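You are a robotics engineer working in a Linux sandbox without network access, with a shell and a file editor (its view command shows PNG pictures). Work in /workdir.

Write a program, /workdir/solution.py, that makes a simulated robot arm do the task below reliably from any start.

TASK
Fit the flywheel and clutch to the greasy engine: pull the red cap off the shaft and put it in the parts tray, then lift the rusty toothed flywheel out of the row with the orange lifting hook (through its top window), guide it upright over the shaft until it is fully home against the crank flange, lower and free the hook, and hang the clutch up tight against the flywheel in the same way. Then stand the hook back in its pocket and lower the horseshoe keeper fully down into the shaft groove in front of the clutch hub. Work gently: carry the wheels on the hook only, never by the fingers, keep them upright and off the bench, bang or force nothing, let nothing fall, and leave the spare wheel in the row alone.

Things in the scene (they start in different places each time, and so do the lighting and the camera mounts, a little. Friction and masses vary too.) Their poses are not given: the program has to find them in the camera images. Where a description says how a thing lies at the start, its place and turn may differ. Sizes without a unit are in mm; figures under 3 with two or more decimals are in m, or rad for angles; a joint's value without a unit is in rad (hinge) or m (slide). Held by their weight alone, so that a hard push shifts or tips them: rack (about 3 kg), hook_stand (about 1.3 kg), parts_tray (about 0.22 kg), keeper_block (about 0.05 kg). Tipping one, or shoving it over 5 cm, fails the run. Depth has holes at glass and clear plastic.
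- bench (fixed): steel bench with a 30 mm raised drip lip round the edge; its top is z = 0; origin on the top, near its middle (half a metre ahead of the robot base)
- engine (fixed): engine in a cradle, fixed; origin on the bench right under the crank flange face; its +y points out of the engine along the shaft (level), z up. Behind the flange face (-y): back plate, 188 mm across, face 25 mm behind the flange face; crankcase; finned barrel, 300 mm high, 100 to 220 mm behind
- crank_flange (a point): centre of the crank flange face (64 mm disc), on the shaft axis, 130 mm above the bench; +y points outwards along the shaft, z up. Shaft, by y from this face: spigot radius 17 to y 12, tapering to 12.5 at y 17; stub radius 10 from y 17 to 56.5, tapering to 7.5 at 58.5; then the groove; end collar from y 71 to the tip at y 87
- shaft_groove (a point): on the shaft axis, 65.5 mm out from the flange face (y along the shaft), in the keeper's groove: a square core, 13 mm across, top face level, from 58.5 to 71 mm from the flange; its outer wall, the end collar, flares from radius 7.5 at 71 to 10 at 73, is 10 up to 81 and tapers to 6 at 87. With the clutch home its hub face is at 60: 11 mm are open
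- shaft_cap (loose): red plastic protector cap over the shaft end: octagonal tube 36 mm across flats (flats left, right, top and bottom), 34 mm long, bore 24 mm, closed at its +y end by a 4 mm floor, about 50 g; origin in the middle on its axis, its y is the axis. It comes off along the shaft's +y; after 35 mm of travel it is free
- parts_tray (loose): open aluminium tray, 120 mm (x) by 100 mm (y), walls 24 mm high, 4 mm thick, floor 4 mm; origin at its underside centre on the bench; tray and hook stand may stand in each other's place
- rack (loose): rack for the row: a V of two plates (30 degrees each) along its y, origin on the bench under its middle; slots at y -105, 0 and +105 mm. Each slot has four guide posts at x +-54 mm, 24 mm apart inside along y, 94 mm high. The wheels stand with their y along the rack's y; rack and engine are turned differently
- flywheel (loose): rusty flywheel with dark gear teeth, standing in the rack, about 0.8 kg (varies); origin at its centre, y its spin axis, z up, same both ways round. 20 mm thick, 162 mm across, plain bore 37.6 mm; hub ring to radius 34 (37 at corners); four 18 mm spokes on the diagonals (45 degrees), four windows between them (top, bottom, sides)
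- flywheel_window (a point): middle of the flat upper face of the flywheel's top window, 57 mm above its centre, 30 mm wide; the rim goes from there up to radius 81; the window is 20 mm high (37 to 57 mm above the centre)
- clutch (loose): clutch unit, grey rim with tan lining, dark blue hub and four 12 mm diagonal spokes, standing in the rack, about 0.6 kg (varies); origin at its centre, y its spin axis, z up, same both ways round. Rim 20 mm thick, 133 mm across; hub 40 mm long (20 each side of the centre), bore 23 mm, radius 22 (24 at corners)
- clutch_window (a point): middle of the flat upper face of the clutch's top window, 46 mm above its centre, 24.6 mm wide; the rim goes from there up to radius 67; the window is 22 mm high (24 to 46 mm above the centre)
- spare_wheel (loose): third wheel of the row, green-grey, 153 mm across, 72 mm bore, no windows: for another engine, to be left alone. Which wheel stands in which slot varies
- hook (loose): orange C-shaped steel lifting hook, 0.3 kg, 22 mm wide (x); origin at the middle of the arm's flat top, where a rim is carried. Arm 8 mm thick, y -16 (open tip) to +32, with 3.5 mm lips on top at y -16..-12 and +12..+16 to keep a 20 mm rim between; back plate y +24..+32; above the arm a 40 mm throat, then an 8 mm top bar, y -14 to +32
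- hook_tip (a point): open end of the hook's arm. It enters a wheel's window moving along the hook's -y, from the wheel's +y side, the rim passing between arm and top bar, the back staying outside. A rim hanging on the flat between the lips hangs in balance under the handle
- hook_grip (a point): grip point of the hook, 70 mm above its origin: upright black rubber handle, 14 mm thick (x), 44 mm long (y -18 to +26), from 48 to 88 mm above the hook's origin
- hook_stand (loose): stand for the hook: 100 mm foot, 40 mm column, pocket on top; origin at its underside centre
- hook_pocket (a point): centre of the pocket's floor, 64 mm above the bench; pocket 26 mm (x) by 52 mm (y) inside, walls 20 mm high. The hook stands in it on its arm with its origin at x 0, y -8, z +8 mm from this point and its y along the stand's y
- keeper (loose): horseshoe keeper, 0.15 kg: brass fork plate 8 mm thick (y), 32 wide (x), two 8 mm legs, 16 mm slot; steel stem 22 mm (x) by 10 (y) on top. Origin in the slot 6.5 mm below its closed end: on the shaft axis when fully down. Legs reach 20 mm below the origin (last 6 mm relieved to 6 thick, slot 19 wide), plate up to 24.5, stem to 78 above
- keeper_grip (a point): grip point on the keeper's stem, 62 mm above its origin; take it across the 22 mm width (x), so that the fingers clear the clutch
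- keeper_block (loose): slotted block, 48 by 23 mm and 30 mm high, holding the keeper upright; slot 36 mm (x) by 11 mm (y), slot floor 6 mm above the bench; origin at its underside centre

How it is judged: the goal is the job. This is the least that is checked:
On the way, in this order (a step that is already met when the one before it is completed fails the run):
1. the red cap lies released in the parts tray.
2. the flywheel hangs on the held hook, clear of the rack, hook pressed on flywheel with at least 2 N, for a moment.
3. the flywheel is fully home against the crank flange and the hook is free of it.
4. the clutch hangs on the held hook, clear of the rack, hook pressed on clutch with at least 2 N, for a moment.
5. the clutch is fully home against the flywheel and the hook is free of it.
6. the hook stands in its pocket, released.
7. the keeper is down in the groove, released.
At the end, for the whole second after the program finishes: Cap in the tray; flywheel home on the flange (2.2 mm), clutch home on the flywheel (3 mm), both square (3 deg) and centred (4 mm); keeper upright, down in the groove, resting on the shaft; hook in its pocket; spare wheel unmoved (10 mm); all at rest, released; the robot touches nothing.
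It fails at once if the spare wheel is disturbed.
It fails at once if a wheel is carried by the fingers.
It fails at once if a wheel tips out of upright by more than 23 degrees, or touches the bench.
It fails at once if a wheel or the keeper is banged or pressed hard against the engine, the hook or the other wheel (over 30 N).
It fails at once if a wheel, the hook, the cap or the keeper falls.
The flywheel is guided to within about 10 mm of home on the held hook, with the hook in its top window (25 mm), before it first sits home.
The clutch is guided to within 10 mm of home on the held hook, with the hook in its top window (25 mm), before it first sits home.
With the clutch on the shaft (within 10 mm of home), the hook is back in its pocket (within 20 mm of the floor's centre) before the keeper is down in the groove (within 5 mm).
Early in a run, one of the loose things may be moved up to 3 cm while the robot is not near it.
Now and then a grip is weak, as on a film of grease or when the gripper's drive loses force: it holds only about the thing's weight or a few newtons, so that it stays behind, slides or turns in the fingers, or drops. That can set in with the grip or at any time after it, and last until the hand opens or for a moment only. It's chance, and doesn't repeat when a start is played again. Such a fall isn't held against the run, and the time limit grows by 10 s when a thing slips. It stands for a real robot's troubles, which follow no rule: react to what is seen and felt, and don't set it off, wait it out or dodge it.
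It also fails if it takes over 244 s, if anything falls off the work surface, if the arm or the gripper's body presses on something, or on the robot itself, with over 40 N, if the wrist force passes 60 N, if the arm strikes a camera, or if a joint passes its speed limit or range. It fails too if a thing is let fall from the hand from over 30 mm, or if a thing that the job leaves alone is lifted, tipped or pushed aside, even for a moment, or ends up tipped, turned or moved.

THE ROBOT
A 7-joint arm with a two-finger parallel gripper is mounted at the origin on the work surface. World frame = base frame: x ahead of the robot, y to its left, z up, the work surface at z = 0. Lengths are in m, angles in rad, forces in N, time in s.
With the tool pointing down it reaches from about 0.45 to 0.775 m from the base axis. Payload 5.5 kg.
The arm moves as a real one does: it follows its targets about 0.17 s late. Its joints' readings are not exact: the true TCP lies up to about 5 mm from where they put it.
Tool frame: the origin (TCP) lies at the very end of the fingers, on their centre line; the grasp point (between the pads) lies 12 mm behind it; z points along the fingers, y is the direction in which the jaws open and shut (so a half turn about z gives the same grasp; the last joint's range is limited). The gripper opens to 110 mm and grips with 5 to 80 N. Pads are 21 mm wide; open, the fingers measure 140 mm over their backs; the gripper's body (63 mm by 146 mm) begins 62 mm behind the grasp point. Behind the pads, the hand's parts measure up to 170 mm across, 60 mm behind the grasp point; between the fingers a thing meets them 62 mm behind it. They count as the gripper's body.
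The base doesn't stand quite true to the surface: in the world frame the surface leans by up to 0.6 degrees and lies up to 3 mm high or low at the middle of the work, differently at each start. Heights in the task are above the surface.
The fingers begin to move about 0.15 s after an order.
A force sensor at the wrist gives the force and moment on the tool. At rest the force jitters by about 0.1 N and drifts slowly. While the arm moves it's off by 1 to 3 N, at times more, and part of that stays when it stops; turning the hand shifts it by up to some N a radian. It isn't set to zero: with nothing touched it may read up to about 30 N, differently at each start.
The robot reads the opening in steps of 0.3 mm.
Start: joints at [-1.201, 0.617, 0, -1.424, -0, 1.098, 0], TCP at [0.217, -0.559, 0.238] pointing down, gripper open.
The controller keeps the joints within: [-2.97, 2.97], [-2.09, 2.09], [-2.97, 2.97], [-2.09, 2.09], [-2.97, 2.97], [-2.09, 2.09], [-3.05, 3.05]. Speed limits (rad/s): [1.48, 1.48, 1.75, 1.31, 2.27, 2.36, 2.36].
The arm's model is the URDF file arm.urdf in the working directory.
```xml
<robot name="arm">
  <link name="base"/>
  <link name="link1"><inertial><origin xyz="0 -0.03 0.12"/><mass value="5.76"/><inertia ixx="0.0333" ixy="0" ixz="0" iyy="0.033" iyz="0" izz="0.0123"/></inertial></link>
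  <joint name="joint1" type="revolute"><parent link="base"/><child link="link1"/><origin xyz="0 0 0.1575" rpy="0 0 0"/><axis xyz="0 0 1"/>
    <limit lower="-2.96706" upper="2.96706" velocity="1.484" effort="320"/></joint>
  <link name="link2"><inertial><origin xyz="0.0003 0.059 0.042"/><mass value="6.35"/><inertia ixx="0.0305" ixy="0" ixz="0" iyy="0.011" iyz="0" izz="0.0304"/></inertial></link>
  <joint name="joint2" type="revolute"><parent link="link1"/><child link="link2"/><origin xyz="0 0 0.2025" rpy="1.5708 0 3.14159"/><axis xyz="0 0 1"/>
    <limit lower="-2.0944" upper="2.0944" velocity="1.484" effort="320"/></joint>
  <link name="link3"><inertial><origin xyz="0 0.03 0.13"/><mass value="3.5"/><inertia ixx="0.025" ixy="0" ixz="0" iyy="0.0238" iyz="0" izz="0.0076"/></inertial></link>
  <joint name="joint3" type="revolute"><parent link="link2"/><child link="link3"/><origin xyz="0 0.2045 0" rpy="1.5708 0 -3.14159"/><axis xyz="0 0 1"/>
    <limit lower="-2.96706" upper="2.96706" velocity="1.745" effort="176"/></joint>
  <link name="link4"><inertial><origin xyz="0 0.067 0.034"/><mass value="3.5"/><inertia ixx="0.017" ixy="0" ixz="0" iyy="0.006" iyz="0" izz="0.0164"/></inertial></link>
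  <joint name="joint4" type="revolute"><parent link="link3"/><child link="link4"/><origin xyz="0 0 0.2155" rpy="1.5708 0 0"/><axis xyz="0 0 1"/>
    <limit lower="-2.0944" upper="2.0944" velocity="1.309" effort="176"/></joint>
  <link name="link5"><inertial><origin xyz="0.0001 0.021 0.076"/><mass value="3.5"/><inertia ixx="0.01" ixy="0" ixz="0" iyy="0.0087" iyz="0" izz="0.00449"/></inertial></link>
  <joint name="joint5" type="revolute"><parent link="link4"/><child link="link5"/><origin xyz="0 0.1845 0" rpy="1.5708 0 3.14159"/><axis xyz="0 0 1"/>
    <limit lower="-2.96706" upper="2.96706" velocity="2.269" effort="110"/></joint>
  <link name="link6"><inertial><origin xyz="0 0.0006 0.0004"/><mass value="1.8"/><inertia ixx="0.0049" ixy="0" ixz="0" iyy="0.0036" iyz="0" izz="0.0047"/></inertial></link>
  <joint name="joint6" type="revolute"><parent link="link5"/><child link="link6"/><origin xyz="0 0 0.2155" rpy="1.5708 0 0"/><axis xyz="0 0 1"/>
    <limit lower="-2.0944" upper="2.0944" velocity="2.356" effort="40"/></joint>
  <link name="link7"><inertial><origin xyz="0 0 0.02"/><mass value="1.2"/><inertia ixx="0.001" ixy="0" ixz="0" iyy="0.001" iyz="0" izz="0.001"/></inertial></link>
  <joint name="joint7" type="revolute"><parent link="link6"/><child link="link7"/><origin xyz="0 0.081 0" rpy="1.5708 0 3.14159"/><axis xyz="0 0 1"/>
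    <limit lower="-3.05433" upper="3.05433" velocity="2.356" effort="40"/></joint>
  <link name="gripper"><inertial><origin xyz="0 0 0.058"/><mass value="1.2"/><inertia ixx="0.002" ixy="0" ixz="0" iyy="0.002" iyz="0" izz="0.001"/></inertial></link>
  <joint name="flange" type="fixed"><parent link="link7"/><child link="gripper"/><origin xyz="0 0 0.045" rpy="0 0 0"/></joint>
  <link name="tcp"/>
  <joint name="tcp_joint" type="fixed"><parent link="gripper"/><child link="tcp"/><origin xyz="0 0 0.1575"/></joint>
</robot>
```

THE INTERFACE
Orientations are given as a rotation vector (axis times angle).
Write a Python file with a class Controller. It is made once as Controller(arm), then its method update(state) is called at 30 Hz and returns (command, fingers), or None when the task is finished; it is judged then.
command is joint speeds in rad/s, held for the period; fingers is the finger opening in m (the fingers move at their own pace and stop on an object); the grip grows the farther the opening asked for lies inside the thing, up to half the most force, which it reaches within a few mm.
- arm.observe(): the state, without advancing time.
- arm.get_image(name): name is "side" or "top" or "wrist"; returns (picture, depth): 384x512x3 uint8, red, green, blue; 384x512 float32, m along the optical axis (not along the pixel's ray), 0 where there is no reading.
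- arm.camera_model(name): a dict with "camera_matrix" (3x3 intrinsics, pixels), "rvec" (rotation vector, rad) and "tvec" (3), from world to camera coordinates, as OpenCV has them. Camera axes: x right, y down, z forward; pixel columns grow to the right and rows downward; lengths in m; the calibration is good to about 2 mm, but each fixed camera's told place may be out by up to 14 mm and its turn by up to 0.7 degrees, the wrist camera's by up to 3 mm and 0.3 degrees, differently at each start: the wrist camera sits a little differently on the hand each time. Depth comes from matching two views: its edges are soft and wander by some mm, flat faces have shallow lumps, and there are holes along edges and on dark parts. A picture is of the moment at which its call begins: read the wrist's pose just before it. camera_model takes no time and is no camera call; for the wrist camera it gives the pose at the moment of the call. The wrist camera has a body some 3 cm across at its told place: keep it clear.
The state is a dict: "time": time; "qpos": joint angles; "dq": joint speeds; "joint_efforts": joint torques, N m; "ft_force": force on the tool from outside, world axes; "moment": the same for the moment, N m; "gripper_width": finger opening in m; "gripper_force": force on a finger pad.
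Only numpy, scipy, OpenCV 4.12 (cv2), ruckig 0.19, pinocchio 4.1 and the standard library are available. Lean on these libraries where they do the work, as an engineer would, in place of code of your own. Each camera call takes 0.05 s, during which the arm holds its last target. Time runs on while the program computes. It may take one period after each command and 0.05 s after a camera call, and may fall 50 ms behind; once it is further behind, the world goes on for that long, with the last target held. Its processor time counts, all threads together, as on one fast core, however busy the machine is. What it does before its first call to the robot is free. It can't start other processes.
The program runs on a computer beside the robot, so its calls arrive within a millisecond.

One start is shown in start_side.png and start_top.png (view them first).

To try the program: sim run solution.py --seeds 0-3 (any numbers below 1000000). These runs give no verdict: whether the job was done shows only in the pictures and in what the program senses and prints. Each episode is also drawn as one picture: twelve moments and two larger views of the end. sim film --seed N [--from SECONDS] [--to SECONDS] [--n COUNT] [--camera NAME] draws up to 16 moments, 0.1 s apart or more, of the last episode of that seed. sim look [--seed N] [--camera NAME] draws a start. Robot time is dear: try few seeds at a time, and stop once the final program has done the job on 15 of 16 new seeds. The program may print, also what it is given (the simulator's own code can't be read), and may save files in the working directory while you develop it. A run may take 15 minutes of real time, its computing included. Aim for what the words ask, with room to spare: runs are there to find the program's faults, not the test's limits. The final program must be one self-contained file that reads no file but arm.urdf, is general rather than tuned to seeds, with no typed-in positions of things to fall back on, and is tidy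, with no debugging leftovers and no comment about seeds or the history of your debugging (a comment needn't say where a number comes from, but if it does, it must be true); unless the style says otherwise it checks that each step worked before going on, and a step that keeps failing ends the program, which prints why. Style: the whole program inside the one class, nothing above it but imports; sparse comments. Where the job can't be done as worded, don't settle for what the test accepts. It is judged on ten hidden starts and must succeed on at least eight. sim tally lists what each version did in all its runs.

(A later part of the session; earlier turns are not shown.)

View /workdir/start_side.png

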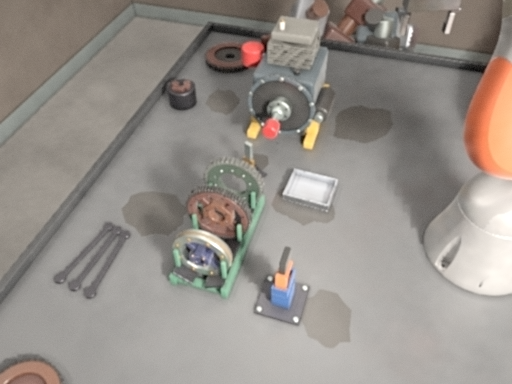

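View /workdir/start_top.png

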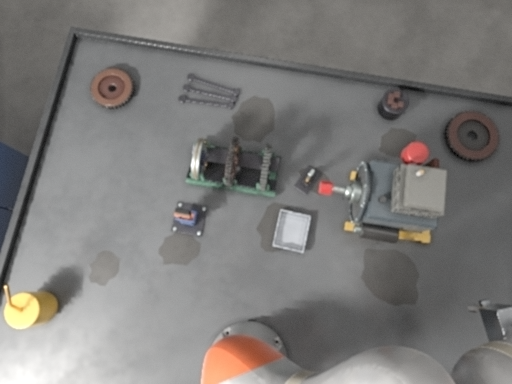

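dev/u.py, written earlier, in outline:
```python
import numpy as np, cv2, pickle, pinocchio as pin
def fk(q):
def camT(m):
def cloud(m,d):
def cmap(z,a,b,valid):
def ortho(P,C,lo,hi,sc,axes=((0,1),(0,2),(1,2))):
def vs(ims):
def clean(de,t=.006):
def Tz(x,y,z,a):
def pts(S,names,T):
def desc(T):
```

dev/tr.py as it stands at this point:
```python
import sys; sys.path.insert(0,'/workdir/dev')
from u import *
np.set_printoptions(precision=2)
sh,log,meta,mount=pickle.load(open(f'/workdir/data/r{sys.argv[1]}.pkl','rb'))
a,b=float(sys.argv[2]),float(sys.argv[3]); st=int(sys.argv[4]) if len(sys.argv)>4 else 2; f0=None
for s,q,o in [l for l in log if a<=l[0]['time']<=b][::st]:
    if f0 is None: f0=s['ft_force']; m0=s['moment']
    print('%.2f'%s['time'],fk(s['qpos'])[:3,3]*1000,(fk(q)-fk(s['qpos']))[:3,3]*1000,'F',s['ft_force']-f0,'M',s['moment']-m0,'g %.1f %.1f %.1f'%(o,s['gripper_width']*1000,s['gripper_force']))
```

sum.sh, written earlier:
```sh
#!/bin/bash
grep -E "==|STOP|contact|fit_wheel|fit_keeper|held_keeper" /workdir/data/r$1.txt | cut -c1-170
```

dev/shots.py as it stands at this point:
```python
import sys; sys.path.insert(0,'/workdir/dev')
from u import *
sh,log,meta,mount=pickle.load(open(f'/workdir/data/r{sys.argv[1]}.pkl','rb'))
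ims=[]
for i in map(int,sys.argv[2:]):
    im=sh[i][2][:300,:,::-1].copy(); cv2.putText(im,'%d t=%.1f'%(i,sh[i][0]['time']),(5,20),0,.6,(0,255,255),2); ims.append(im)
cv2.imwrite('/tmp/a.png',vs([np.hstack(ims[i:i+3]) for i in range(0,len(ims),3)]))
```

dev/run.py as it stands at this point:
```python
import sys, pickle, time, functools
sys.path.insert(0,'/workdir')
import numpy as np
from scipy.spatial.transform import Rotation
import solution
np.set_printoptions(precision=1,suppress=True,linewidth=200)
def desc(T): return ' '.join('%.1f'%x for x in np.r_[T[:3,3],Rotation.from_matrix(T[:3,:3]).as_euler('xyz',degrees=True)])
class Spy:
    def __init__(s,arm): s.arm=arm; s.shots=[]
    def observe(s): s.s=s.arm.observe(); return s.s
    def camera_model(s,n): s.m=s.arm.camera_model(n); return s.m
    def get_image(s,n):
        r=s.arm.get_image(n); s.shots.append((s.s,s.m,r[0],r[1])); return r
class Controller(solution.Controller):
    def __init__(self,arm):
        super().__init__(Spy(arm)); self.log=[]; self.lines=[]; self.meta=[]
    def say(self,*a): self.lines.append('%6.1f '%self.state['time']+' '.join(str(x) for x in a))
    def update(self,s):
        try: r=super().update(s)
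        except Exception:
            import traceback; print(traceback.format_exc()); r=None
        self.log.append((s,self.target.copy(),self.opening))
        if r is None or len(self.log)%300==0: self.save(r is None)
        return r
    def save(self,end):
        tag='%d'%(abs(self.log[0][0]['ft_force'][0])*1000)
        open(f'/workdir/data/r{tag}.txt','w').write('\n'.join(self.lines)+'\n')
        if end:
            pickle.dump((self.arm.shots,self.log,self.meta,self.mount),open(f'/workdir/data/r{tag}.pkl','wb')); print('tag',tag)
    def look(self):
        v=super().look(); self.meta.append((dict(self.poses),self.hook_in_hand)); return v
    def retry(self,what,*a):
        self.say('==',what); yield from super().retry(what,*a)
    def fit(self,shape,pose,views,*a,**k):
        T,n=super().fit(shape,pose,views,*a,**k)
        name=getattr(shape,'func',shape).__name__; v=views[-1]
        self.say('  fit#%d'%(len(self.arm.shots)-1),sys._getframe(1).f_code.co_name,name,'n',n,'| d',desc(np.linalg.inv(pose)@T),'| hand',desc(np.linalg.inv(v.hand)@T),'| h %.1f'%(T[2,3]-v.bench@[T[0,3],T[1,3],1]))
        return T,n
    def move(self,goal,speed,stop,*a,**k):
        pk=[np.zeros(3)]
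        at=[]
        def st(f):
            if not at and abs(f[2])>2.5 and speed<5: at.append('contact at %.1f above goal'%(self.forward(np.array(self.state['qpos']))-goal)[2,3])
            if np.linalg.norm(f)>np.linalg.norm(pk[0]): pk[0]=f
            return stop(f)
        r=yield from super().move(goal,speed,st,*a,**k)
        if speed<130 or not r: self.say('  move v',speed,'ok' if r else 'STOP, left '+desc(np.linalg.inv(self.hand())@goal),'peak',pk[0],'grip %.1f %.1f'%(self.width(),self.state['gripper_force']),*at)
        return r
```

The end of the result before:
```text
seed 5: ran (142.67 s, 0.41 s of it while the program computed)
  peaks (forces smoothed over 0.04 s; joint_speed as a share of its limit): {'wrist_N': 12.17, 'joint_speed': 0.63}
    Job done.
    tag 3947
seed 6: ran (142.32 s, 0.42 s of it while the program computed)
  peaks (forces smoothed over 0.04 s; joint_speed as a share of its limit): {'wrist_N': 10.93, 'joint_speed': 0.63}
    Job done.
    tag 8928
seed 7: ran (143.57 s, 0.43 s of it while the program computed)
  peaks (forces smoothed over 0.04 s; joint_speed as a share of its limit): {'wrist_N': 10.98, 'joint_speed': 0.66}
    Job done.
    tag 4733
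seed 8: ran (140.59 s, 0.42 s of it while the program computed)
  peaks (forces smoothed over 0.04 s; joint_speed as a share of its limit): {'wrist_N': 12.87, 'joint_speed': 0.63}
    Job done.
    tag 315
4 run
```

```bash
cd /workdir; for t in 3947 8928 4733 315; do dev/sum.sh $t | grep -v == ; echo; done
```

```bash
cd /workdir; sim run dev/run.py --seeds 9-16 | grep -v -e printed -e drawn
```

```text
  27.1   move v 1.5 STOP, left -1.6 -0.8 -0.7 0.7 -1.6 0.0 peak [-0.1 -0.   1.9] grip 35.7 40.0
  43.1   fit#16 fit_wheel wheel_shape n 3850 | d 1.3 0.8 -0.9 0.0 0.0 -1.0 | hand 1.4 -38.9 -164.8 0.0 -0.0 -1.0 | h 101.4
  43.1   fit#16 fit_wheel wheel_shape n 3840 | d -0.0 0.2 0.0 0.4 0.0 -0.0 | hand 1.3 -38.7 -164.8 0.4 -0.0 -1.1 | h 101.4
  51.0   move v 4 ok peak [-0.   0.1 -8.3] grip 13.9 39.9 contact at -3.7 above goal
  56.0   fit#19 fit_wheel wheel_shape n 3868 | d -0.3 -0.3 0.0 -0.0 0.0 0.2 | hand -0.3 -4.5 -111.2 0.0 -0.0 0.2 | h 280.3
  58.0   fit#20 fit_wheel wheel_shape n 3912 | d -0.3 -0.1 0.0 -0.0 0.0 0.3 | hand -0.3 -4.5 -111.2 -0.1 0.0 0.3 | h 129.2
  65.8   move v 3 ok peak [ 0.4 -1.   8.2] grip 13.9 39.9 contact at 1.6 above goal
  69.4   fit#22 fit_wheel wheel_shape n 2057 | d 0.2 -0.5 0.8 -0.2 0.0 0.2 | hand 9.6 -43.6 -145.1 -0.2 -0.0 0.2 | h 127.8
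  72.8   fit#24 fit_wheel wheel_shape n 3050 | d 0.5 -0.5 0.1 0.0 0.0 -1.1 | hand 0.5 -40.3 -180.8 0.0 -0.0 -1.1 | h 85.3
  72.8   fit#24 fit_wheel wheel_shape n 3078 | d -0.0 0.6 -0.0 1.0 -0.0 0.0 | hand 0.5 -39.7 -180.8 1.0 -0.0 -1.1 | h 85.3
  80.9   move v 4 ok peak [-0.2 -0.  -5.5] grip 13.9 39.9 contact at -3.9 above goal
  85.2   fit#27 fit_wheel wheel_shape n 3276 | d -0.5 0.8 0.0 0.0 0.0 0.1 | hand -0.5 -3.8 -100.1 -0.2 0.0 0.1 | h 266.6
  87.2   fit#28 fit_wheel wheel_shape n 3354 | d -0.6 0.6 0.0 0.0 0.0 0.4 | hand -0.6 -3.9 -100.1 -0.1 0.0 0.4 | h 129.2
  94.2   move v 3 ok peak [ 0.4 -1.8  5.6] grip 13.9 39.9 contact at 1.5 above goal
  97.8   fit#30 fit_wheel wheel_shape n 1394 | d -0.0 -0.5 0.5 0.2 0.0 -0.1 | hand 9.1 -43.1 -134.2 0.1 -0.0 -0.1 | h 128.0
 108.9   move v 1.5 STOP, left 0.1 0.0 -1.5 0.0 -0.0 -0.0 peak [-0.7 -0.1  2.7] grip 13.9 39.9 contact at 1.5 above goal
 122.5   fit#37 held_keeper keeper_shape n 2342 | d 0.0 0.1 -0.1 0.3 0.0 -0.0 | hand 0.0 0.1 -52.1 0.3 0.0 -0.0 | h 35.3
 128.0   fit#38 held_keeper keeper_shape n 2307 | d -0.0 -0.2 0.0 -0.1 0.0 0.0 | hand 0.0 -0.1 -52.1 0.2 0.0 -0.0 | h 189.2
 139.4   move v 1.5 STOP, left 0.0 0.0 -2.3 -0.0 -0.0 0.0 peak [-0.6  0.4  2.7] grip 21.6 40.0 contact at 2.3 above goal
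 141.2   fit#39 fit_keeper keeper_shape n 1180 | d 0.8 0.2 0.4 0.1 0.0 -0.0 | hand 0.8 0.1 -101.7 0.3 -0.0 0.0 | h 129.4

  26.0   move v 1.5 STOP, left 0.0 -0.0 -1.2 -0.0 -0.0 -0.0 peak [-0.1  0.2  2.2] grip 35.7 40.0
  42.9   fit#16 fit_wheel wheel_shape n 4078 | d 2.2 -0.2 -0.5 0.0 0.0 0.7 | hand 2.3 -39.9 -164.3 -0.0 -0.0 0.7 | h 101.7
  42.9   fit#16 fit_wheel wheel_shape n 4084 | d 0.1 0.3 0.1 0.4 0.0 0.0 | hand 2.4 -39.6 -164.3 0.4 -0.0 0.7 | h 101.8
  50.8   move v 4 ok peak [-0.2  0.2 -7.3] grip 13.9 40.0 contact at -3.7 above goal
  55.3   fit#19 fit_wheel wheel_shape n 4358 | d -0.2 -0.0 -0.0 0.0 0.0 0.1 | hand -0.2 -3.9 -111.0 0.1 -0.0 0.1 | h 281.5
  57.3   fit#20 fit_wheel wheel_shape n 4318 | d -0.1 -0.3 0.0 0.0 0.0 0.1 | hand -0.1 -3.7 -111.1 0.3 -0.0 0.1 | h 129.7
  65.1   move v 3 ok peak [-0.4 -1.9  6.6] grip 13.9 40.0 contact at 1.2 above goal
  68.7   fit#22 fit_wheel wheel_shape n 2253 | d -0.4 -0.2 0.1 -0.6 0.0 0.1 | hand 9.2 -42.7 -145.7 -0.3 -0.0 0.1 | h 128.0
  72.9   fit#24 fit_wheel wheel_shape n 3256 | d 0.6 -0.2 0.6 -0.0 0.0 -0.3 | hand 0.7 -39.9 -180.3 0.0 -0.0 -0.3 | h 85.8
  72.9   fit#24 fit_wheel wheel_shape n 3270 | d 0.0 0.5 -0.0 0.9 0.0 -0.1 | hand 0.7 -39.4 -180.3 0.9 -0.0 -0.4 | h 85.7
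  81.2   move v 4 ok peak [ 0.4  0.2 -5.6] grip 13.9 40.0 contact at -3.7 above goal
  87.2   fit#27 fit_wheel wheel_shape n 3706 | d -0.1 0.3 0.0 0.0 0.0 0.6 | hand -0.1 -3.0 -100.1 0.4 -0.0 0.6 | h 267.4
  89.1   fit#28 fit_wheel wheel_shape n 3656 | d -0.2 0.7 0.0 0.0 0.0 0.6 | hand -0.2 -3.1 -100.0 0.2 -0.0 0.6 | h 129.9
  96.2   move v 3 ok peak [ 0.  -2.1  5.4] grip 13.9 40.0 contact at 1.3 above goal
  99.9   fit#30 fit_wheel wheel_shape n 1543 | d 0.2 -0.1 0.1 -0.2 -0.0 -0.1 | hand 9.7 -41.5 -134.8 0.1 -0.0 -0.1 | h 128.3
 110.4   move v 1.5 STOP, left 0.1 0.1 -1.9 0.0 -0.0 0.0 peak [-0.3 -0.4  2.1] grip 13.9 40.0
 123.8   fit#37 held_keeper keeper_shape n 5010 | d 0.0 -0.0 0.1 0.2 0.0 0.0 | hand 0.0 41.0 -36.9 40.2 0.0 0.0 | h 35.4
 128.7   fit#38 held_keeper keeper_shape n 5238 | d -0.0 -0.2 0.1 -0.1 0.0 -0.0 | hand 0.0 40.9 -37.0 40.1 0.0 0.0 | h 190.1
 139.0   move v 1.5 STOP, left -0.0 2.6 -3.0 0.0 -0.0 0.0 peak [-0.2  0.1  1.6] grip 21.9 40.8
 140.9   fit#39 fit_keeper keeper_shape n 2822 | d 0.5 -0.0 -0.3 0.0 0.0 -0.0 | hand 0.5 42.3 -88.5 40.1 0.0 0.0 | h 129.6

  26.9   move v 1.5 STOP, left 0.0 -0.0 -1.0 -0.0 -0.0 -0.0 peak [-0.1  0.1  2. ] grip 35.7 40.0
  43.9   fit#16 fit_wheel wheel_shape n 4068 | d 1.4 0.3 -0.8 -0.0 0.0 -0.2 | hand 1.5 -39.5 -164.6 0.0 -0.0 -0.2 | h 101.2
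  43.9   fit#16 fit_wheel wheel_shape n 4132 | d -0.0 0.3 0.0 0.5 0.0 0.0 | hand 1.5 -39.2 -164.6 0.5 -0.0 -0.2 | h 101.2
  51.7   move v 4 ok peak [-0.5  0.1 -7.1] grip 13.9 40.0 contact at -3.4 above goal
  56.7   fit#19 fit_wheel wheel_shape n 4264 | d -0.6 0.1 0.0 -0.0 0.0 -0.1 | hand -0.6 -4.0 -111.0 -0.1 -0.0 -0.1 | h 280.6
  58.8   fit#20 fit_wheel wheel_shape n 4306 | d -0.6 0.0 -0.0 -0.0 0.0 -0.1 | hand -0.6 -4.0 -111.0 -0.0 -0.0 -0.1 | h 129.3
  66.5   move v 3 ok peak [-0.6 -1.3  6.6] grip 13.9 40.0 contact at 1.3 above goal
  70.1   fit#22 fit_wheel wheel_shape n 2294 | d -0.1 -0.3 0.1 -0.3 0.0 0.4 | hand 9.1 -43.0 -145.6 -0.4 -0.0 0.4 | h 127.4
  74.2   fit#24 fit_wheel wheel_shape n 3106 | d 0.4 1.3 0.4 0.0 0.0 1.2 | hand 0.5 -38.5 -180.5 0.0 -0.0 1.2 | h 85.4
  74.2   fit#24 fit_wheel wheel_shape n 3114 | d -0.0 0.1 -0.0 0.3 0.0 -0.0 | hand 0.4 -38.4 -180.5 0.3 -0.0 1.1 | h 85.3
  82.3   move v 4 ok peak [ 0.3  0.5 -6.7] grip 13.9 40.0 contact at -3.7 above goal
  87.7   fit#27 fit_wheel wheel_shape n 3496 | d -0.1 -0.4 0.0 0.0 0.0 -0.1 | hand -0.1 -4.3 -100.0 -0.1 -0.0 -0.1 | h 266.7
  89.6   fit#28 fit_wheel wheel_shape n 3392 | d 0.1 -0.4 0.0 0.0 0.0 -0.2 | hand 0.1 -4.4 -100.0 -0.1 -0.0 -0.2 | h 129.3
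  96.7   move v 3 ok peak [-0.1 -1.6  6.1] grip 13.9 40.0 contact at 1.5 above goal
 100.3   fit#30 fit_wheel wheel_shape n 1493 | d 0.6 -0.2 0.3 0.1 -0.0 0.2 | hand 10.4 -43.3 -134.3 0.0 -0.0 0.2 | h 127.9
 110.6   move v 1.5 STOP, left 0.1 -0.0 -1.7 -0.0 -0.0 -0.0 peak [-0.1  0.2  1.6] grip 13.9 40.0
 123.4   fit#37 held_keeper keeper_shape n 2592 | d 0.0 0.4 0.0 0.4 0.0 0.0 | hand 0.0 0.4 -52.0 0.4 0.0 0.0 | h 35.3
 128.7   fit#38 held_keeper keeper_shape n 2513 | d 0.0 0.1 -0.0 0.1 0.0 -0.0 | hand 0.0 0.5 -52.0 0.5 0.0 0.0 | h 189.5
 140.2   move v 1.5 STOP, left 0.0 0.0 -2.2 -0.0 -0.0 -0.0 peak [-0.5  0.2  3. ] grip 21.6 40.0 contact at 2.2 above goal
 142.1   fit#39 fit_keeper keeper_shape n 1238 | d 1.5 -0.4 0.2 0.2 0.0 0.0 | hand 1.5 0.1 -101.7 0.6 -0.0 0.0 | h 129.5

  25.9   move v 1.5 STOP, left 0.0 0.0 -1.2 0.0 -0.0 0.0 peak [-0.4 -0.4  2.7] grip 35.7 40.0 contact at 1.2 above goal
  42.0   fit#16 fit_wheel wheel_shape n 4080 | d -0.7 0.0 -0.4 -0.0 0.0 0.1 | hand -0.6 -39.8 -164.3 0.0 -0.0 0.1 | h 101.7
  42.0   fit#16 fit_wheel wheel_shape n 4090 | d -0.0 0.2 -0.0 0.3 -0.0 0.0 | hand -0.6 -39.6 -164.3 0.3 -0.0 0.1 | h 101.7
  49.9   move v 4 ok peak [-0.2 -0.  -9.1] grip 13.9 39.9 contact at -3.9 above goal
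  54.3   fit#19 fit_wheel wheel_shape n 4296 | d -0.2 -0.2 0.0 0.0 0.0 -0.3 | hand -0.2 -3.4 -111.0 0.5 0.0 -0.3 | h 281.1
  56.4   fit#20 fit_wheel wheel_shape n 4372 | d -0.3 -0.4 -0.0 0.0 0.0 -0.2 | hand -0.3 -3.4 -111.0 0.6 0.0 -0.2 | h 129.6
  64.2   move v 3 ok peak [ 0.2 -0.5  8.9] grip 13.9 39.9 contact at 1.2 above goal
  67.8   fit#22 fit_wheel wheel_shape n 2265 | d 0.1 -0.4 0.4 -0.2 0.0 0.4 | hand 9.5 -42.5 -145.6 0.3 -0.0 0.4 | h 128.0
  71.6   fit#24 fit_wheel wheel_shape n 3262 | d 0.1 -0.6 0.5 0.0 0.0 -1.9 | hand 0.2 -40.4 -180.4 0.0 -0.0 -1.9 | h 85.6
  71.6   fit#24 fit_wheel wheel_shape n 3234 | d 0.0 0.2 -0.1 0.3 -0.0 -0.1 | hand 0.2 -40.2 -180.4 0.3 -0.0 -2.0 | h 85.6
  79.7   move v 4 ok peak [-0.3  0.1 -5.9] grip 13.9 39.9 contact at -3.9 above goal
  84.4   fit#27 fit_wheel wheel_shape n 3536 | d -0.7 -0.5 -0.0 0.0 0.0 0.8 | hand -0.7 -3.7 -100.0 0.5 -0.0 0.8 | h 267.3
  86.4   fit#28 fit_wheel wheel_shape n 3560 | d -0.7 -0.5 0.0 0.0 0.0 0.6 | hand -0.7 -3.5 -100.0 0.6 -0.0 0.6 | h 129.6
  93.4   move v 3 ok peak [ 0.1 -1.6  5.8] grip 13.9 39.9 contact at 1.1 above goal
  97.1   fit#30 fit_wheel wheel_shape n 1599 | d 0.2 -0.5 0.2 -0.4 0.0 0.1 | hand 9.3 -42.7 -134.9 0.1 -0.0 0.1 | h 128.2
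 107.5   move v 1.5 STOP, left 0.1 0.1 -1.8 0.0 -0.0 0.0 peak [ 0.1 -0.6  2.9] grip 13.9 39.9 contact at 1.8 above goal
 120.5   fit#37 held_keeper keeper_shape n 3244 | d -0.0 -0.3 0.2 0.1 0.0 0.0 | hand -0.0 10.8 -50.9 10.1 0.0 0.0 | h 35.6
 125.9   fit#38 held_keeper keeper_shape n 3196 | d -0.0 0.0 0.0 0.1 0.0 -0.0 | hand -0.0 10.9 -50.9 10.2 0.0 0.0 | h 189.8
 137.3   move v 1.5 STOP, left 0.0 0.4 -2.3 0.0 -0.0 -0.0 peak [-0.5  0.   3. ] grip 21.6 40.0 contact at 2.3 above goal
 139.1   fit#39 fit_keeper keeper_shape n 1698 | d 1.1 0.2 0.4 0.1 0.0 0.0 | hand 1.1 11.1 -100.5 10.3 -0.0 -0.0 | h 129.9
```

```text
seed 9: ran (143.71 s, 0.47 s of it while the program computed)
  peaks (forces smoothed over 0.04 s; joint_speed as a share of its limit): {'wrist_N': 11.64, 'joint_speed': 0.67}
    Job done.
    tag 8851
seed 10: ran (141.47 s, 0.47 s of it while the program computed)
  peaks (forces smoothed over 0.04 s; joint_speed as a share of its limit): {'wrist_N': 12.39, 'joint_speed': 0.63}
    Job done.
    tag 5639
seed 11: ran (145.99 s, 0.46 s of it while the program computed)
  peaks (forces smoothed over 0.04 s; joint_speed as a share of its limit): {'wrist_N': 11.7, 'joint_speed': 0.68}
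    Job done.
    tag 13243
seed 12: ran (141.08 s, 0.55 s of it while the program computed)
  peaks (forces smoothed over 0.04 s; joint_speed as a share of its limit): {'wrist_N': 12.45, 'joint_speed': 0.63}
    Job done.
    tag 6806
seed 13: ran (143.71 s, 0.47 s of it while the program computed)
  peaks (forces smoothed over 0.04 s; joint_speed as a share of its limit): {'wrist_N': 12.91, 'joint_speed': 0.63}
    Job done.
    tag 4157
seed 14: ran (146.12 s, 0.45 s of it while the program computed)
  peaks (forces smoothed over 0.04 s; joint_speed as a share of its limit): {'wrist_N': 12.6, 'joint_speed': 0.69}
    Job done.
    tag 10934
seed 15: ran (143.0 s, 0.37 s of it while the program computed)
  peaks (forces smoothed over 0.04 s; joint_speed as a share of its limit): {'wrist_N': 11.06, 'joint_speed': 0.63}
    Job done.
    tag 3949
seed 16: ran (141.0 s, 0.43 s of it while the program computed)
  peaks (forces smoothed over 0.04 s; joint_speed as a share of its limit): {'wrist_N': 13.46, 'joint_speed': 0.66}
    Job done.
    tag 9669
8 run
```

```bash
cd /workdir; cat > dev/scan.py <<'E'
import sys; sys.path.insert(0,'/workdir/dev')
from u import *
import re
np.set_printoptions(precision=1)
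for tag in sys.argv[1:]:
    sh,log,meta,mount=pickle.load(open(f'/workdir/data/r{tag}.pkl','rb'))
    t=np.array([l[0]['time'] for l in log]); g=np.array([l[0]['gripper_force'] for l in log]); o=np.array([l[2] for l in log]); w=np.array([l[0]['gripper_width']*1000 for l in log])
    F=np.array([l[0]['ft_force'] for l in log])
    held=np.array([i>12 and (o[i-10:i+1]==o[i]).all() and o[i]<30 for i in range(len(o))])
    weak=t[held&(g<36)]
    txt=open(f'/workdir/data/r{tag}.txt').read()
    hk=np.array([[float(x) for x in m.split()] for m in re.findall(r'measure_hook.*\| hand (.*) \|',txt)])
    J=np.linalg.norm((F[2:]-F[:-2])[:,:2],axis=1)
    print(tag,'T %.0f'%t[-1],'weak',(weak[0].round(1),weak[-1].round(1),g[held].min()) if len(weak) else '-','hook range',np.ptp(hk,axis=0)[[1,2,3]] if len(hk) else '','side jump %.1f @%.1f'%(J.max(),t[J.argmax()]))
    for l in txt.split('\n'):
        if re.search(r'fit_keeper keeper|return_hook hook',l): print('      ',re.search(r'#\d+ (\S+)',l)[1],l.split('|')[1])
    for m in re.findall(r'contact at [\d.]+ above goal\n(?:.*\n){4}.*fit_wheel.*\| d (.*?) \|',txt): print('       wheel',m)
E
python3 dev/scan.py 3947 8928 4733 315 8851 5639 13243 6806 4157 10934 3949 9669; ls -t pics | head -8
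```

```text
3947 T 141 weak - hook range [0.3 0.1 0.3] side jump 3.5 @99.7
       return_hook  d -0.2 0.0 -0.5 0.0 0.0 -0.6 
       fit_keeper  d 0.8 0.2 0.4 0.1 0.0 -0.0 
       wheel 0.2 -0.5 0.8 -0.2 0.0 0.2
       wheel -0.0 -0.5 0.5 0.2 0.0 -0.1
8928 T 141 weak - hook range [0.5 0.2 0.3] side jump 3.3 @2.5
       return_hook  d 0.1 -0.2 -0.2 0.0 0.0 -0.6 
       fit_keeper  d 0.5 -0.0 -0.3 0.0 0.0 -0.0 
       wheel -0.4 -0.2 0.1 -0.6 0.0 0.1
       wheel 0.2 -0.1 0.1 -0.2 -0.0 -0.1
4733 T 142 weak - hook range [0.4 0.1 0.4] side jump 2.9 @2.5
       return_hook  d 0.3 -0.4 -0.3 0.0 0.0 2.6 
       fit_keeper  d 1.5 -0.4 0.2 0.2 0.0 0.0 
       wheel -0.1 -0.3 0.1 -0.3 0.0 0.4
       wheel 0.6 -0.2 0.3 0.1 -0.0 0.2
315 T 139 weak - hook range [0.3 0.1 0.4] side jump 4.7 @2.8
       return_hook  d 0.9 0.0 -0.2 -0.0 0.0 0.0 
       fit_keeper  d 1.1 0.2 0.4 0.1 0.0 0.0 
       wheel 0.1 -0.4 0.4 -0.2 0.0 0.4
       wheel 0.2 -0.5 0.2 -0.4 0.0 0.1
8851 T 142 weak - hook range [0.4 0.1 0.4] side jump 3.5 @19.1
       return_hook  d 0.6 0.0 0.2 0.0 0.0 1.0 
       fit_keeper  d 1.1 0.9 0.3 0.7 0.0 0.0 
       wheel 0.1 0.1 0.2 0.1 0.0 -0.0
       wheel -0.1 -0.0 -0.4 -0.5 -0.0 0.1
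5639 T 140 weak (np.float64(124.1), np.float64(124.1), np.float64(11.115557849407196)) hook range [0.6 0.2 0.5] side jump 2.8 @100.5
       return_hook  d 0.1 0.0 0.2 0.0 0.0 -0.3 
       fit_keeper  d 0.6 0.3 0.4 0.3 0.0 0.0 
       wheel -0.4 0.3 -0.1 -0.4 0.0 0.1
       wheel 0.1 0.3 -0.1 0.0 -0.0 -0.1
13243 T 145 weak (np.float64(14.6), np.float64(15.2), np.float64(2.2071389481425285)) hook range [0.3 0.1 0.3] side jump 3.4 @2.8
       return_hook  d 1.5 -0.0 -1.4 0.0 0.0 1.7 
       fit_keeper  d 2.0 0.4 0.3 0.5 0.0 0.0 
       wheel 0.1 -0.7 0.9 0.2 0.0 -0.0
       wheel 1.3 -0.7 1.4 0.1 0.0 -0.2
6806 T 140 weak - hook range [0.5 0.2 0.4] side jump 3.5 @2.5
       return_hook  d 0.4 0.0 -0.8 0.0 0.0 1.8 
       fit_keeper  d 1.2 -0.3 0.1 -0.2 0.0 -0.0 
       wheel 0.0 -0.6 0.1 -0.4 0.0 0.3
       wheel 0.3 -0.4 0.1 -0.0 0.0 0.2
4157 T 142 weak - hook range [0.3 0.2 0.3] side jump 3.5 @75.1
       return_hook  d 0.9 -0.1 0.4 0.0 0.0 1.3 
       fit_keeper  d 0.7 0.0 0.3 0.0 0.0 0.0 
       wheel 0.0 0.5 -0.1 -0.2 0.0 0.1
       wheel -0.2 0.8 -0.6 0.2 0.0 0.1
10934 T 145 weak - hook range [0.4 0.1 0.4] side jump 3.4 @128.9
       return_hook  d -0.1 0.0 -0.0 0.0 0.0 -0.9 
       fit_keeper  d 0.6 0.2 0.3 -0.1 0.0 -0.0 
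       wheel -0.1 -0.5 -0.0 -0.6 0.0 0.1
       wheel -0.2 -0.5 -0.5 -0.7 0.0 0.2
3949 T 142 weak - hook range [0.2 0.1 0.4] side jump 3.5 @86.8
       return_hook  d -0.3 -0.8 -0.7 0.0 0.0 -1.3 
       fit_keeper  d 1.3 0.2 0.2 0.4 0.0 -0.0 
       wheel -0.2 -0.8 0.3 0.0 -0.0 0.2
       wheel 0.1 -0.2 0.6 0.1 0.0 0.2
9669 T 140 weak (np.float64(15.7), np.float64(15.8), np.float64(3.927067592740059)) hook range [0.4 0.1 0.3] side jump 4.2 @2.9
       return_hook  d 0.6 0.0 -0.7 -0.0 0.0 0.3 
       fit_keeper  d 1.3 0.4 0.3 0.4 0.0 0.0 
       wheel -0.3 -0.7 0.6 -0.1 0.0 0.1
       wheel 0.1 -0.7 0.5 -0.2 -0.0 -0.0
film_44_16.png
film_44_15.png
film_44_14.png
film_44_13.png
film_44_12.png
film_44_11.png
film_44_10.png
film_44_9.png
```

```bash
cd /workdir; python3 dev/tr.py 13243 14.3 15.6 2; grep -A12 "cap in" data/r13243.txt; python3 dev/tr.py 5639 123.9 124.5 1; grep -A22 "fitting the k" data/r5639.txt;  python3 dev/tr.py 9669 15.5 16.1 1; grep held_cap data/r9669.txt
```

View /workdir/pics/film_44_11.png

```text
14.32 [ 530.77 -253.81  117.02] [ 0.06 -0.01  0.01] F [0. 0. 0.] M [0. 0. 0.] g 26.0 35.7 40.0
14.39 [ 530.77 -253.81  117.02] [ 0.06 -0.01  0.  ] F [-0.03  0.01  0.  ] M [-0.01 -0.   -0.02] g 26.0 35.7 40.0
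14.46 [ 530.78 -253.81  117.01] [ 0.05 -0.01  0.01] F [ 0.62 -0.22 -0.6 ] M [-0.02 -0.08 -0.01] g 26.0 36.0 16.9
14.53 [ 530.8  -253.81  117.01] [ 0.03 -0.01  0.01] F [ 0.59 -0.13 -0.43] M [-0.01 -0.1  -0.02] g 26.0 36.0 2.7
14.59 [ 530.8  -253.81  117.01] [ 0.03 -0.    0.01] F [ 0.47 -0.1  -0.58] M [-0.02 -0.1  -0.02] g 26.0 36.0 2.2
14.66 [ 530.8  -253.81  117.01] [0.07 0.23 0.01] F [ 0.58 -0.29 -0.64] M [-0.03 -0.11 -0.02] g 26.0 36.0 2.2
14.72 [ 530.8  -253.8   117.01] [0.3  1.6  0.01] F [ 0.51 -0.26 -0.5 ] M [-0.04 -0.09 -0.02] g 26.0 36.0 2.2
14.79 [ 530.83 -253.58  117.01] [0.6  3.34 0.  ] F [ 0.49 -0.59 -0.42] M [-0.07 -0.08 -0.02] g 26.0 36.0 2.2
14.86 [ 530.96 -252.81  117.01] [ 0.81  4.54 -0.  ] F [ 0.26 -0.2  -0.49] M [-0.07 -0.07 -0.01] g 26.0 36.0 2.2
14.93 [ 531.17 -251.48  117.  ] [0.92 5.19 0.  ] F [ 0.52 -0.35 -0.14] M [-0.05 -0.07 -0.01] g 26.0 36.0 2.2
14.99 [ 531.46 -249.83  117.  ] [ 0.97  5.5  -0.  ] F [ 0.36 -0.55 -0.63] M [-0.06 -0.07 -0.02] g 26.0 36.0 2.2
15.06 [ 531.77 -248.01  116.99] [ 0.99  5.66 -0.  ] F [ 0.24 -0.34 -0.52] M [-0.04 -0.08 -0.02] g 26.0 36.0 2.2
15.12 [ 532.09 -246.11  116.99] [ 0.99  5.73 -0.  ] F [ 0.51 -0.53 -0.36] M [-0.05 -0.08 -0.01] g 26.0 36.0 2.2
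15.19 [ 532.42 -244.17  116.98] [ 1.    5.76 -0.  ] F [ 0.23 -0.04 -0.88] M [-0.04 -0.11 -0.02] g 26.0 35.7 40.0
15.26 [ 532.77 -242.21  116.97] [ 0.99  5.78 -0.  ] F [ 0.63 -0.24 -0.97] M [-0.03 -0.15 -0.01] g 26.0 35.7 40.0
15.32 [ 533.1  -240.24  116.97] [ 0.98  5.78 -0.  ] F [ 0.94 -0.42 -1.43] M [-0.04 -0.18 -0.01] g 26.0 35.7 40.0
15.39 [ 533.44 -238.27  116.96] [ 0.98  5.78 -0.  ] F [ 0.62  0.03 -1.37] M [-0.03 -0.17 -0.01] g 26.0 35.7 40.0
15.46 [ 533.77 -236.3   116.95] [ 0.97  5.79 -0.  ] F [ 0.51 -0.64 -1.28] M [-0.04 -0.16 -0.02] g 26.0 35.7 40.0
15.53 [ 534.1  -234.33  116.95] [ 0.97  5.78 -0.  ] F [ 0.85  0.1  -1.3 ] M [-0.04 -0.17 -0.02] g 26.0 35.7 40.0
15.59 [ 534.43 -232.36  116.94] [ 0.97  5.79 -0.  ] F [ 1.18 -0.32 -1.21] M [-0.04 -0.17 -0.01] g 26.0 35.7 40.0
  11.5 == putting the cap in the tray
  11.5   fit#6 find_cap cap_shape n 906 | d 1.6 -4.3 -0.8 0.0 0.0 2.8 | hand -20.7 29.4 -60.9 -0.1 0.2 93.3 | h 126.9
  11.5   fit#6 find_cap cap_shape n 2022 | d 0.0 -0.6 -1.0 -0.0 0.0 -0.6 | hand -25.0 28.4 -61.1 0.2 0.1 179.9 | h 126.7
  13.6   move v 80 ok peak [ 0.2  0.2 -0.9] grip 56.0 0.0
  16.3   move v 30 ok peak [ 0.8  0.3 -0.9] grip 35.7 40.0
  16.3   fit#7 held_cap cap_shape n 4882 | d 0.0 -0.2 0.2 -2.7 0.0 0.0 | hand 0.0 -0.2 11.2 -2.7 0.0 0.0 | h 127.4
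  22.9   fit#10 held_cap cap_shape n 4234 | d 0.0 -0.2 0.2 -2.3 0.0 -0.0 | hand 0.0 -0.2 11.2 -2.3 0.0 -0.0 | h 285.6
  26.3   move v 60 ok peak [-0.9  0.   1. ] grip 35.7 40.0
  28.9   move v 1.5 ok peak [ 0.4 -0.3 -0.1] grip 35.7 40.0
  31.0   fit#11 find_cap cap_shape n 711 | d -0.7 -1.0 -1.0 0.0 0.0 -1.1 | hand 2.0 -1.0 -190.2 0.1 0.1 -0.7 | h 21.7
  31.0   fit#11 find_cap cap_shape n 361 | d 0.8 -2.1 -0.9 0.0 0.0 -0.1 | hand 4.8 0.8 -190.1 0.1 -0.1 90.3 | h 21.8
  31.0 == making way for the wheels
  31.0 == lifting the flywheel
123.90 [669.41  10.33 307.56] [-0.42 -0.   12.43] F [0. 0. 0.] M [0. 0. 0.] g 11.5 21.6 40.0
123.93 [669.34  10.32 310.84] [-0.35 -0.    9.16] F [0.41 0.11 0.11] M [-0.01  0.   -0.  ] g 11.5 21.6 40.0
123.97 [669.27  10.32 313.39] [-0.28 -0.    6.61] F [ 0.82 -0.23 -0.28] M [ 0. -0.  0.] g 11.5 21.6 40.0
124.00 [669.21  10.32 315.3 ] [-0.22  0.    4.7 ] F [ 1.28  0.2  -0.26] M [-0.01 -0.01 -0.  ] g 11.5 21.6 40.0
124.03 [669.16  10.32 316.68] [-0.17  0.    3.32] F [ 1.57  0.14 -0.65] M [-0.    0.   -0.01] g 11.5 21.6 40.0
124.07 [669.11  10.32 317.66] [-0.12  0.    2.34] F [ 1.32  0.23 -1.02] M [-0.01 -0.01 -0.01] g 11.5 21.9 15.5
124.10 [669.07  10.32 318.35] [-0.08  0.    1.65] F [ 1.18  0.03 -1.11] M [-0.02 -0.   -0.01] g 11.5 21.9 11.9
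124.13 [669.04  10.32 318.84] [-0.06 -0.    1.16] F [ 1.21 -0.11 -1.12] M [-0.01 -0.02  0.  ] g 11.5 21.9 11.1
124.17 [669.01  10.32 319.16] [-0.03  0.    0.84] F [ 0.91  0.16 -1.62] M [-0.    0.01 -0.  ] g 11.5 21.6 40.0
124.20 [669.    10.32 319.39] [-0.01  0.    0.61] F [ 1.07  0.28 -2.04] M [-0.01 -0.02  0.01] g 11.5 21.6 40.0
124.23 [668.99  10.32 319.56] [0.   0.   0.44] F [ 1.04  0.07 -1.8 ] M [-0.01 -0.02  0.  ] g 11.5 21.6 40.0
124.27 [668.98  10.32 319.67] [-0.01 -0.02  0.33] F [ 1.11  0.14 -1.7 ] M [-0.   -0.02  0.  ] g 11.5 21.6 40.0
124.30 [668.97  10.32 319.75] [-0.12 -0.19  0.25] F [ 1.21 -0.02 -2.  ] M [-0.01 -0.    0.01] g 11.5 21.6 40.0
124.33 [668.97  10.32 319.8 ] [-0.44 -0.65  0.2 ] F [ 1.39  0.11 -2.  ] M [-0.01 -0.01  0.01] g 11.5 21.6 40.0
124.37 [668.95  10.31 319.84] [-1.05 -1.54  0.16] F [ 1.26  0.22 -1.96] M [-0.01 -0.02 -0.  ] g 11.5 21.6 40.0
124.40 [668.92  10.26 319.86] [-2.06 -2.97  0.14] F [ 1.18  0.23 -2.15] M [ 0.   -0.03  0.  ] g 11.5 21.6 40.0
124.43 [668.83  10.12 319.87] [-3.5  -5.01  0.12] F [ 1.62  0.58 -2.02] M [ 0.01 -0.02 -0.  ] g 11.5 21.6 40.0
124.47 [668.57   9.8  319.88] [-5.27 -7.61  0.12] F [ 1.93  0.77 -2.07] M [ 0.03 -0.03 -0.  ] g 11.5 21.6 40.0
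124.50 [668.14   9.22 319.87] [ -7.39 -10.67   0.13] F [ 2.32  1.03 -1.88] M [ 0.04 -0.05 -0.01] g 11.5 21.6 40.0
 111.2 == fitting the keeper
 114.7   fit#34 find_keeper shape n 173 | d -1.3 1.8 -1.6 0.0 0.0 -5.7 | hand 18.2 51.3 -319.1 0.4 0.0 12.3 | h 24.4
 116.0   fit#35 find_keeper shape n 846 | d -2.1 -0.6 -0.7 0.0 0.0 1.0 | hand 26.4 -21.6 -223.4 0.4 0.1 1.0 | h 25.2
 118.3   fit#36 grip_keeper keeper_shape n 1573 | d 0.8 -0.1 1.2 0.0 0.0 -0.5 | hand 0.8 -0.1 -96.0 0.0 -0.0 -0.5 | h 25.9
 119.0   move v 60 ok peak [0.2 0.  0.6] grip 39.9 0.0
 120.1   move v 60 ok peak [-0.4  0.4  0.6] grip 39.9 0.0
 121.8   move v 25 ok peak [ 0.3  0.1 -2.1] grip 21.6 40.0
 121.8   fit#37 held_keeper keeper_shape n 2388 | d -0.0 -0.1 0.3 0.0 0.0 0.0 | hand 0.0 -0.1 -51.7 0.0 0.0 -0.0 | h 35.8
 122.8   move v 80 ok peak [-0.   0.1 -1. ] grip 21.6 40.0
 126.9   fit#38 held_keeper keeper_shape n 2221 | d 0.0 -0.1 -4.3 0.0 0.0 -0.0 | hand 0.0 -0.2 -56.0 0.0 0.0 -0.0 | h 186.1
 127.7   move v 50 ok peak [-0.   0.5  0.6] grip 21.6 40.0
 136.7   move v 5 ok peak [-0.3  0.7  0.6] grip 21.6 40.0
 138.1   move v 1.5 STOP, left 0.0 -0.0 -2.5 -0.0 -0.0 0.0 peak [-0.4 -0.   1.7] grip 21.6 40.0
 140.0   move v 100 ok peak [-0.2  0.3 -1.3] grip 41.6 0.0
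 140.0   fit#39 fit_keeper keeper_shape n 1104 | d 0.6 0.3 0.4 0.3 0.0 0.0 | hand 0.6 0.2 -105.9 0.3 -0.0 0.0 | h 130.6
15.51 [ 526.65 -153.45  122.  ] [ 0.34  5.86 -0.01] F [0. 0. 0.] M [0. 0. 0.] g 26.0 35.7 40.0
15.54 [ 526.71 -152.45  122.  ] [ 0.34  5.86 -0.01] F [-0.1  -0.19  0.25] M [ 0.01 -0.01 -0.01] g 26.0 35.7 40.0
15.57 [ 526.77 -151.45  121.99] [ 0.34  5.86 -0.01] F [ 0.16  0.31 -0.2 ] M [ 0.   -0.01 -0.01] g 26.0 35.7 40.0
15.61 [ 526.82 -150.45  121.99] [ 0.34  5.86 -0.01] F [0.13 0.5  0.06] M [ 0.01 -0.01 -0.  ] g 26.0 35.7 40.0
15.64 [ 526.88 -149.45  121.98] [ 0.34  5.86 -0.01] F [0.22 0.44 0.62] M [ 0.03  0.   -0.01] g 26.0 35.7 40.0
15.68 [ 526.94 -148.46  121.98] [ 0.34  5.86 -0.01] F [0.39 0.47 0.37] M [ 0.01  0.01 -0.01] g 26.0 35.7 40.0
15.71 [ 527.   -147.46  121.97] [ 0.34  5.86 -0.01] F [ 0.14 -0.11 -0.06] M [ 0.01  0.02 -0.01] g 26.0 36.0 16.9
15.74 [ 527.06 -146.46  121.97] [ 0.34  5.77 -0.01] F [0.17 0.41 0.3 ] M [ 0.02  0.   -0.01] g 26.0 36.0 5.7
15.78 [ 527.11 -145.46  121.96] [ 0.32  5.42 -0.01] F [-0.09  0.42 -0.06] M [ 0.01 -0.01 -0.01] g 26.0 36.0 3.9
15.81 [ 527.17 -144.47  121.96] [ 0.28  4.71 -0.01] F [-0.04  0.58 -0.21] M [ 0.02  0.01 -0.01] g 26.0 35.7 40.0
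15.84 [ 527.23 -143.5   121.95] [ 0.23  3.8  -0.  ] F [-0.15  0.67 -0.23] M [ 0.03 -0.01 -0.01] g 26.0 35.7 40.0
15.88 [ 527.28 -142.6   121.95] [0.17 2.91 0.  ] F [0.28 1.02 0.01] M [ 0.02 -0.   -0.01] g 26.0 35.7 40.0
15.91 [ 527.33 -141.83  121.95] [0.13 2.14 0.  ] F [ 0.38  0.65 -0.2 ] M [ 0.02  0.   -0.01] g 26.0 35.7 40.0
15.94 [ 527.36 -141.22  121.95] [0.09 1.53 0.01] F [ 0.18  0.26 -0.31] M [ 0.02 -0.   -0.01] g 26.0 35.7 40.0
15.97 [ 527.39 -140.77  121.94] [0.07 1.08 0.01] F [ 0.19  0.26 -0.14] M [ 0.01 -0.   -0.01] g 26.0 35.7 40.0
16.01 [ 527.41 -140.44  121.94] [0.05 0.75 0.01] F [ 0.09  0.31 -0.15] M [ 0. -0. -0.] g 26.0 35.7 40.0
16.04 [ 527.42 -140.21  121.94] [0.04 0.52 0.01] F [ 0.19  0.25 -0.15] M [ 0.02 -0.01 -0.01] g 26.0 35.7 40.0
16.07 [ 527.42 -140.05  121.94] [0.03 0.36 0.01] F [ 0.27  0.11 -0.06] M [-0.   -0.   -0.01] g 26.0 35.7 40.0
  16.1   fit#7 held_cap cap_shape n 5224 | d -0.0 0.3 -2.3 -1.4 0.0 -0.0 | hand -0.0 0.3 8.7 -1.4 0.0 -0.0 | h 125.4
  21.5   fit#10 held_cap cap_shape n 4204 | d -0.0 0.2 -2.3 -1.6 0.0 0.0 | hand -0.0 0.2 8.7 -1.6 0.0 0.0 | h 283.0
```

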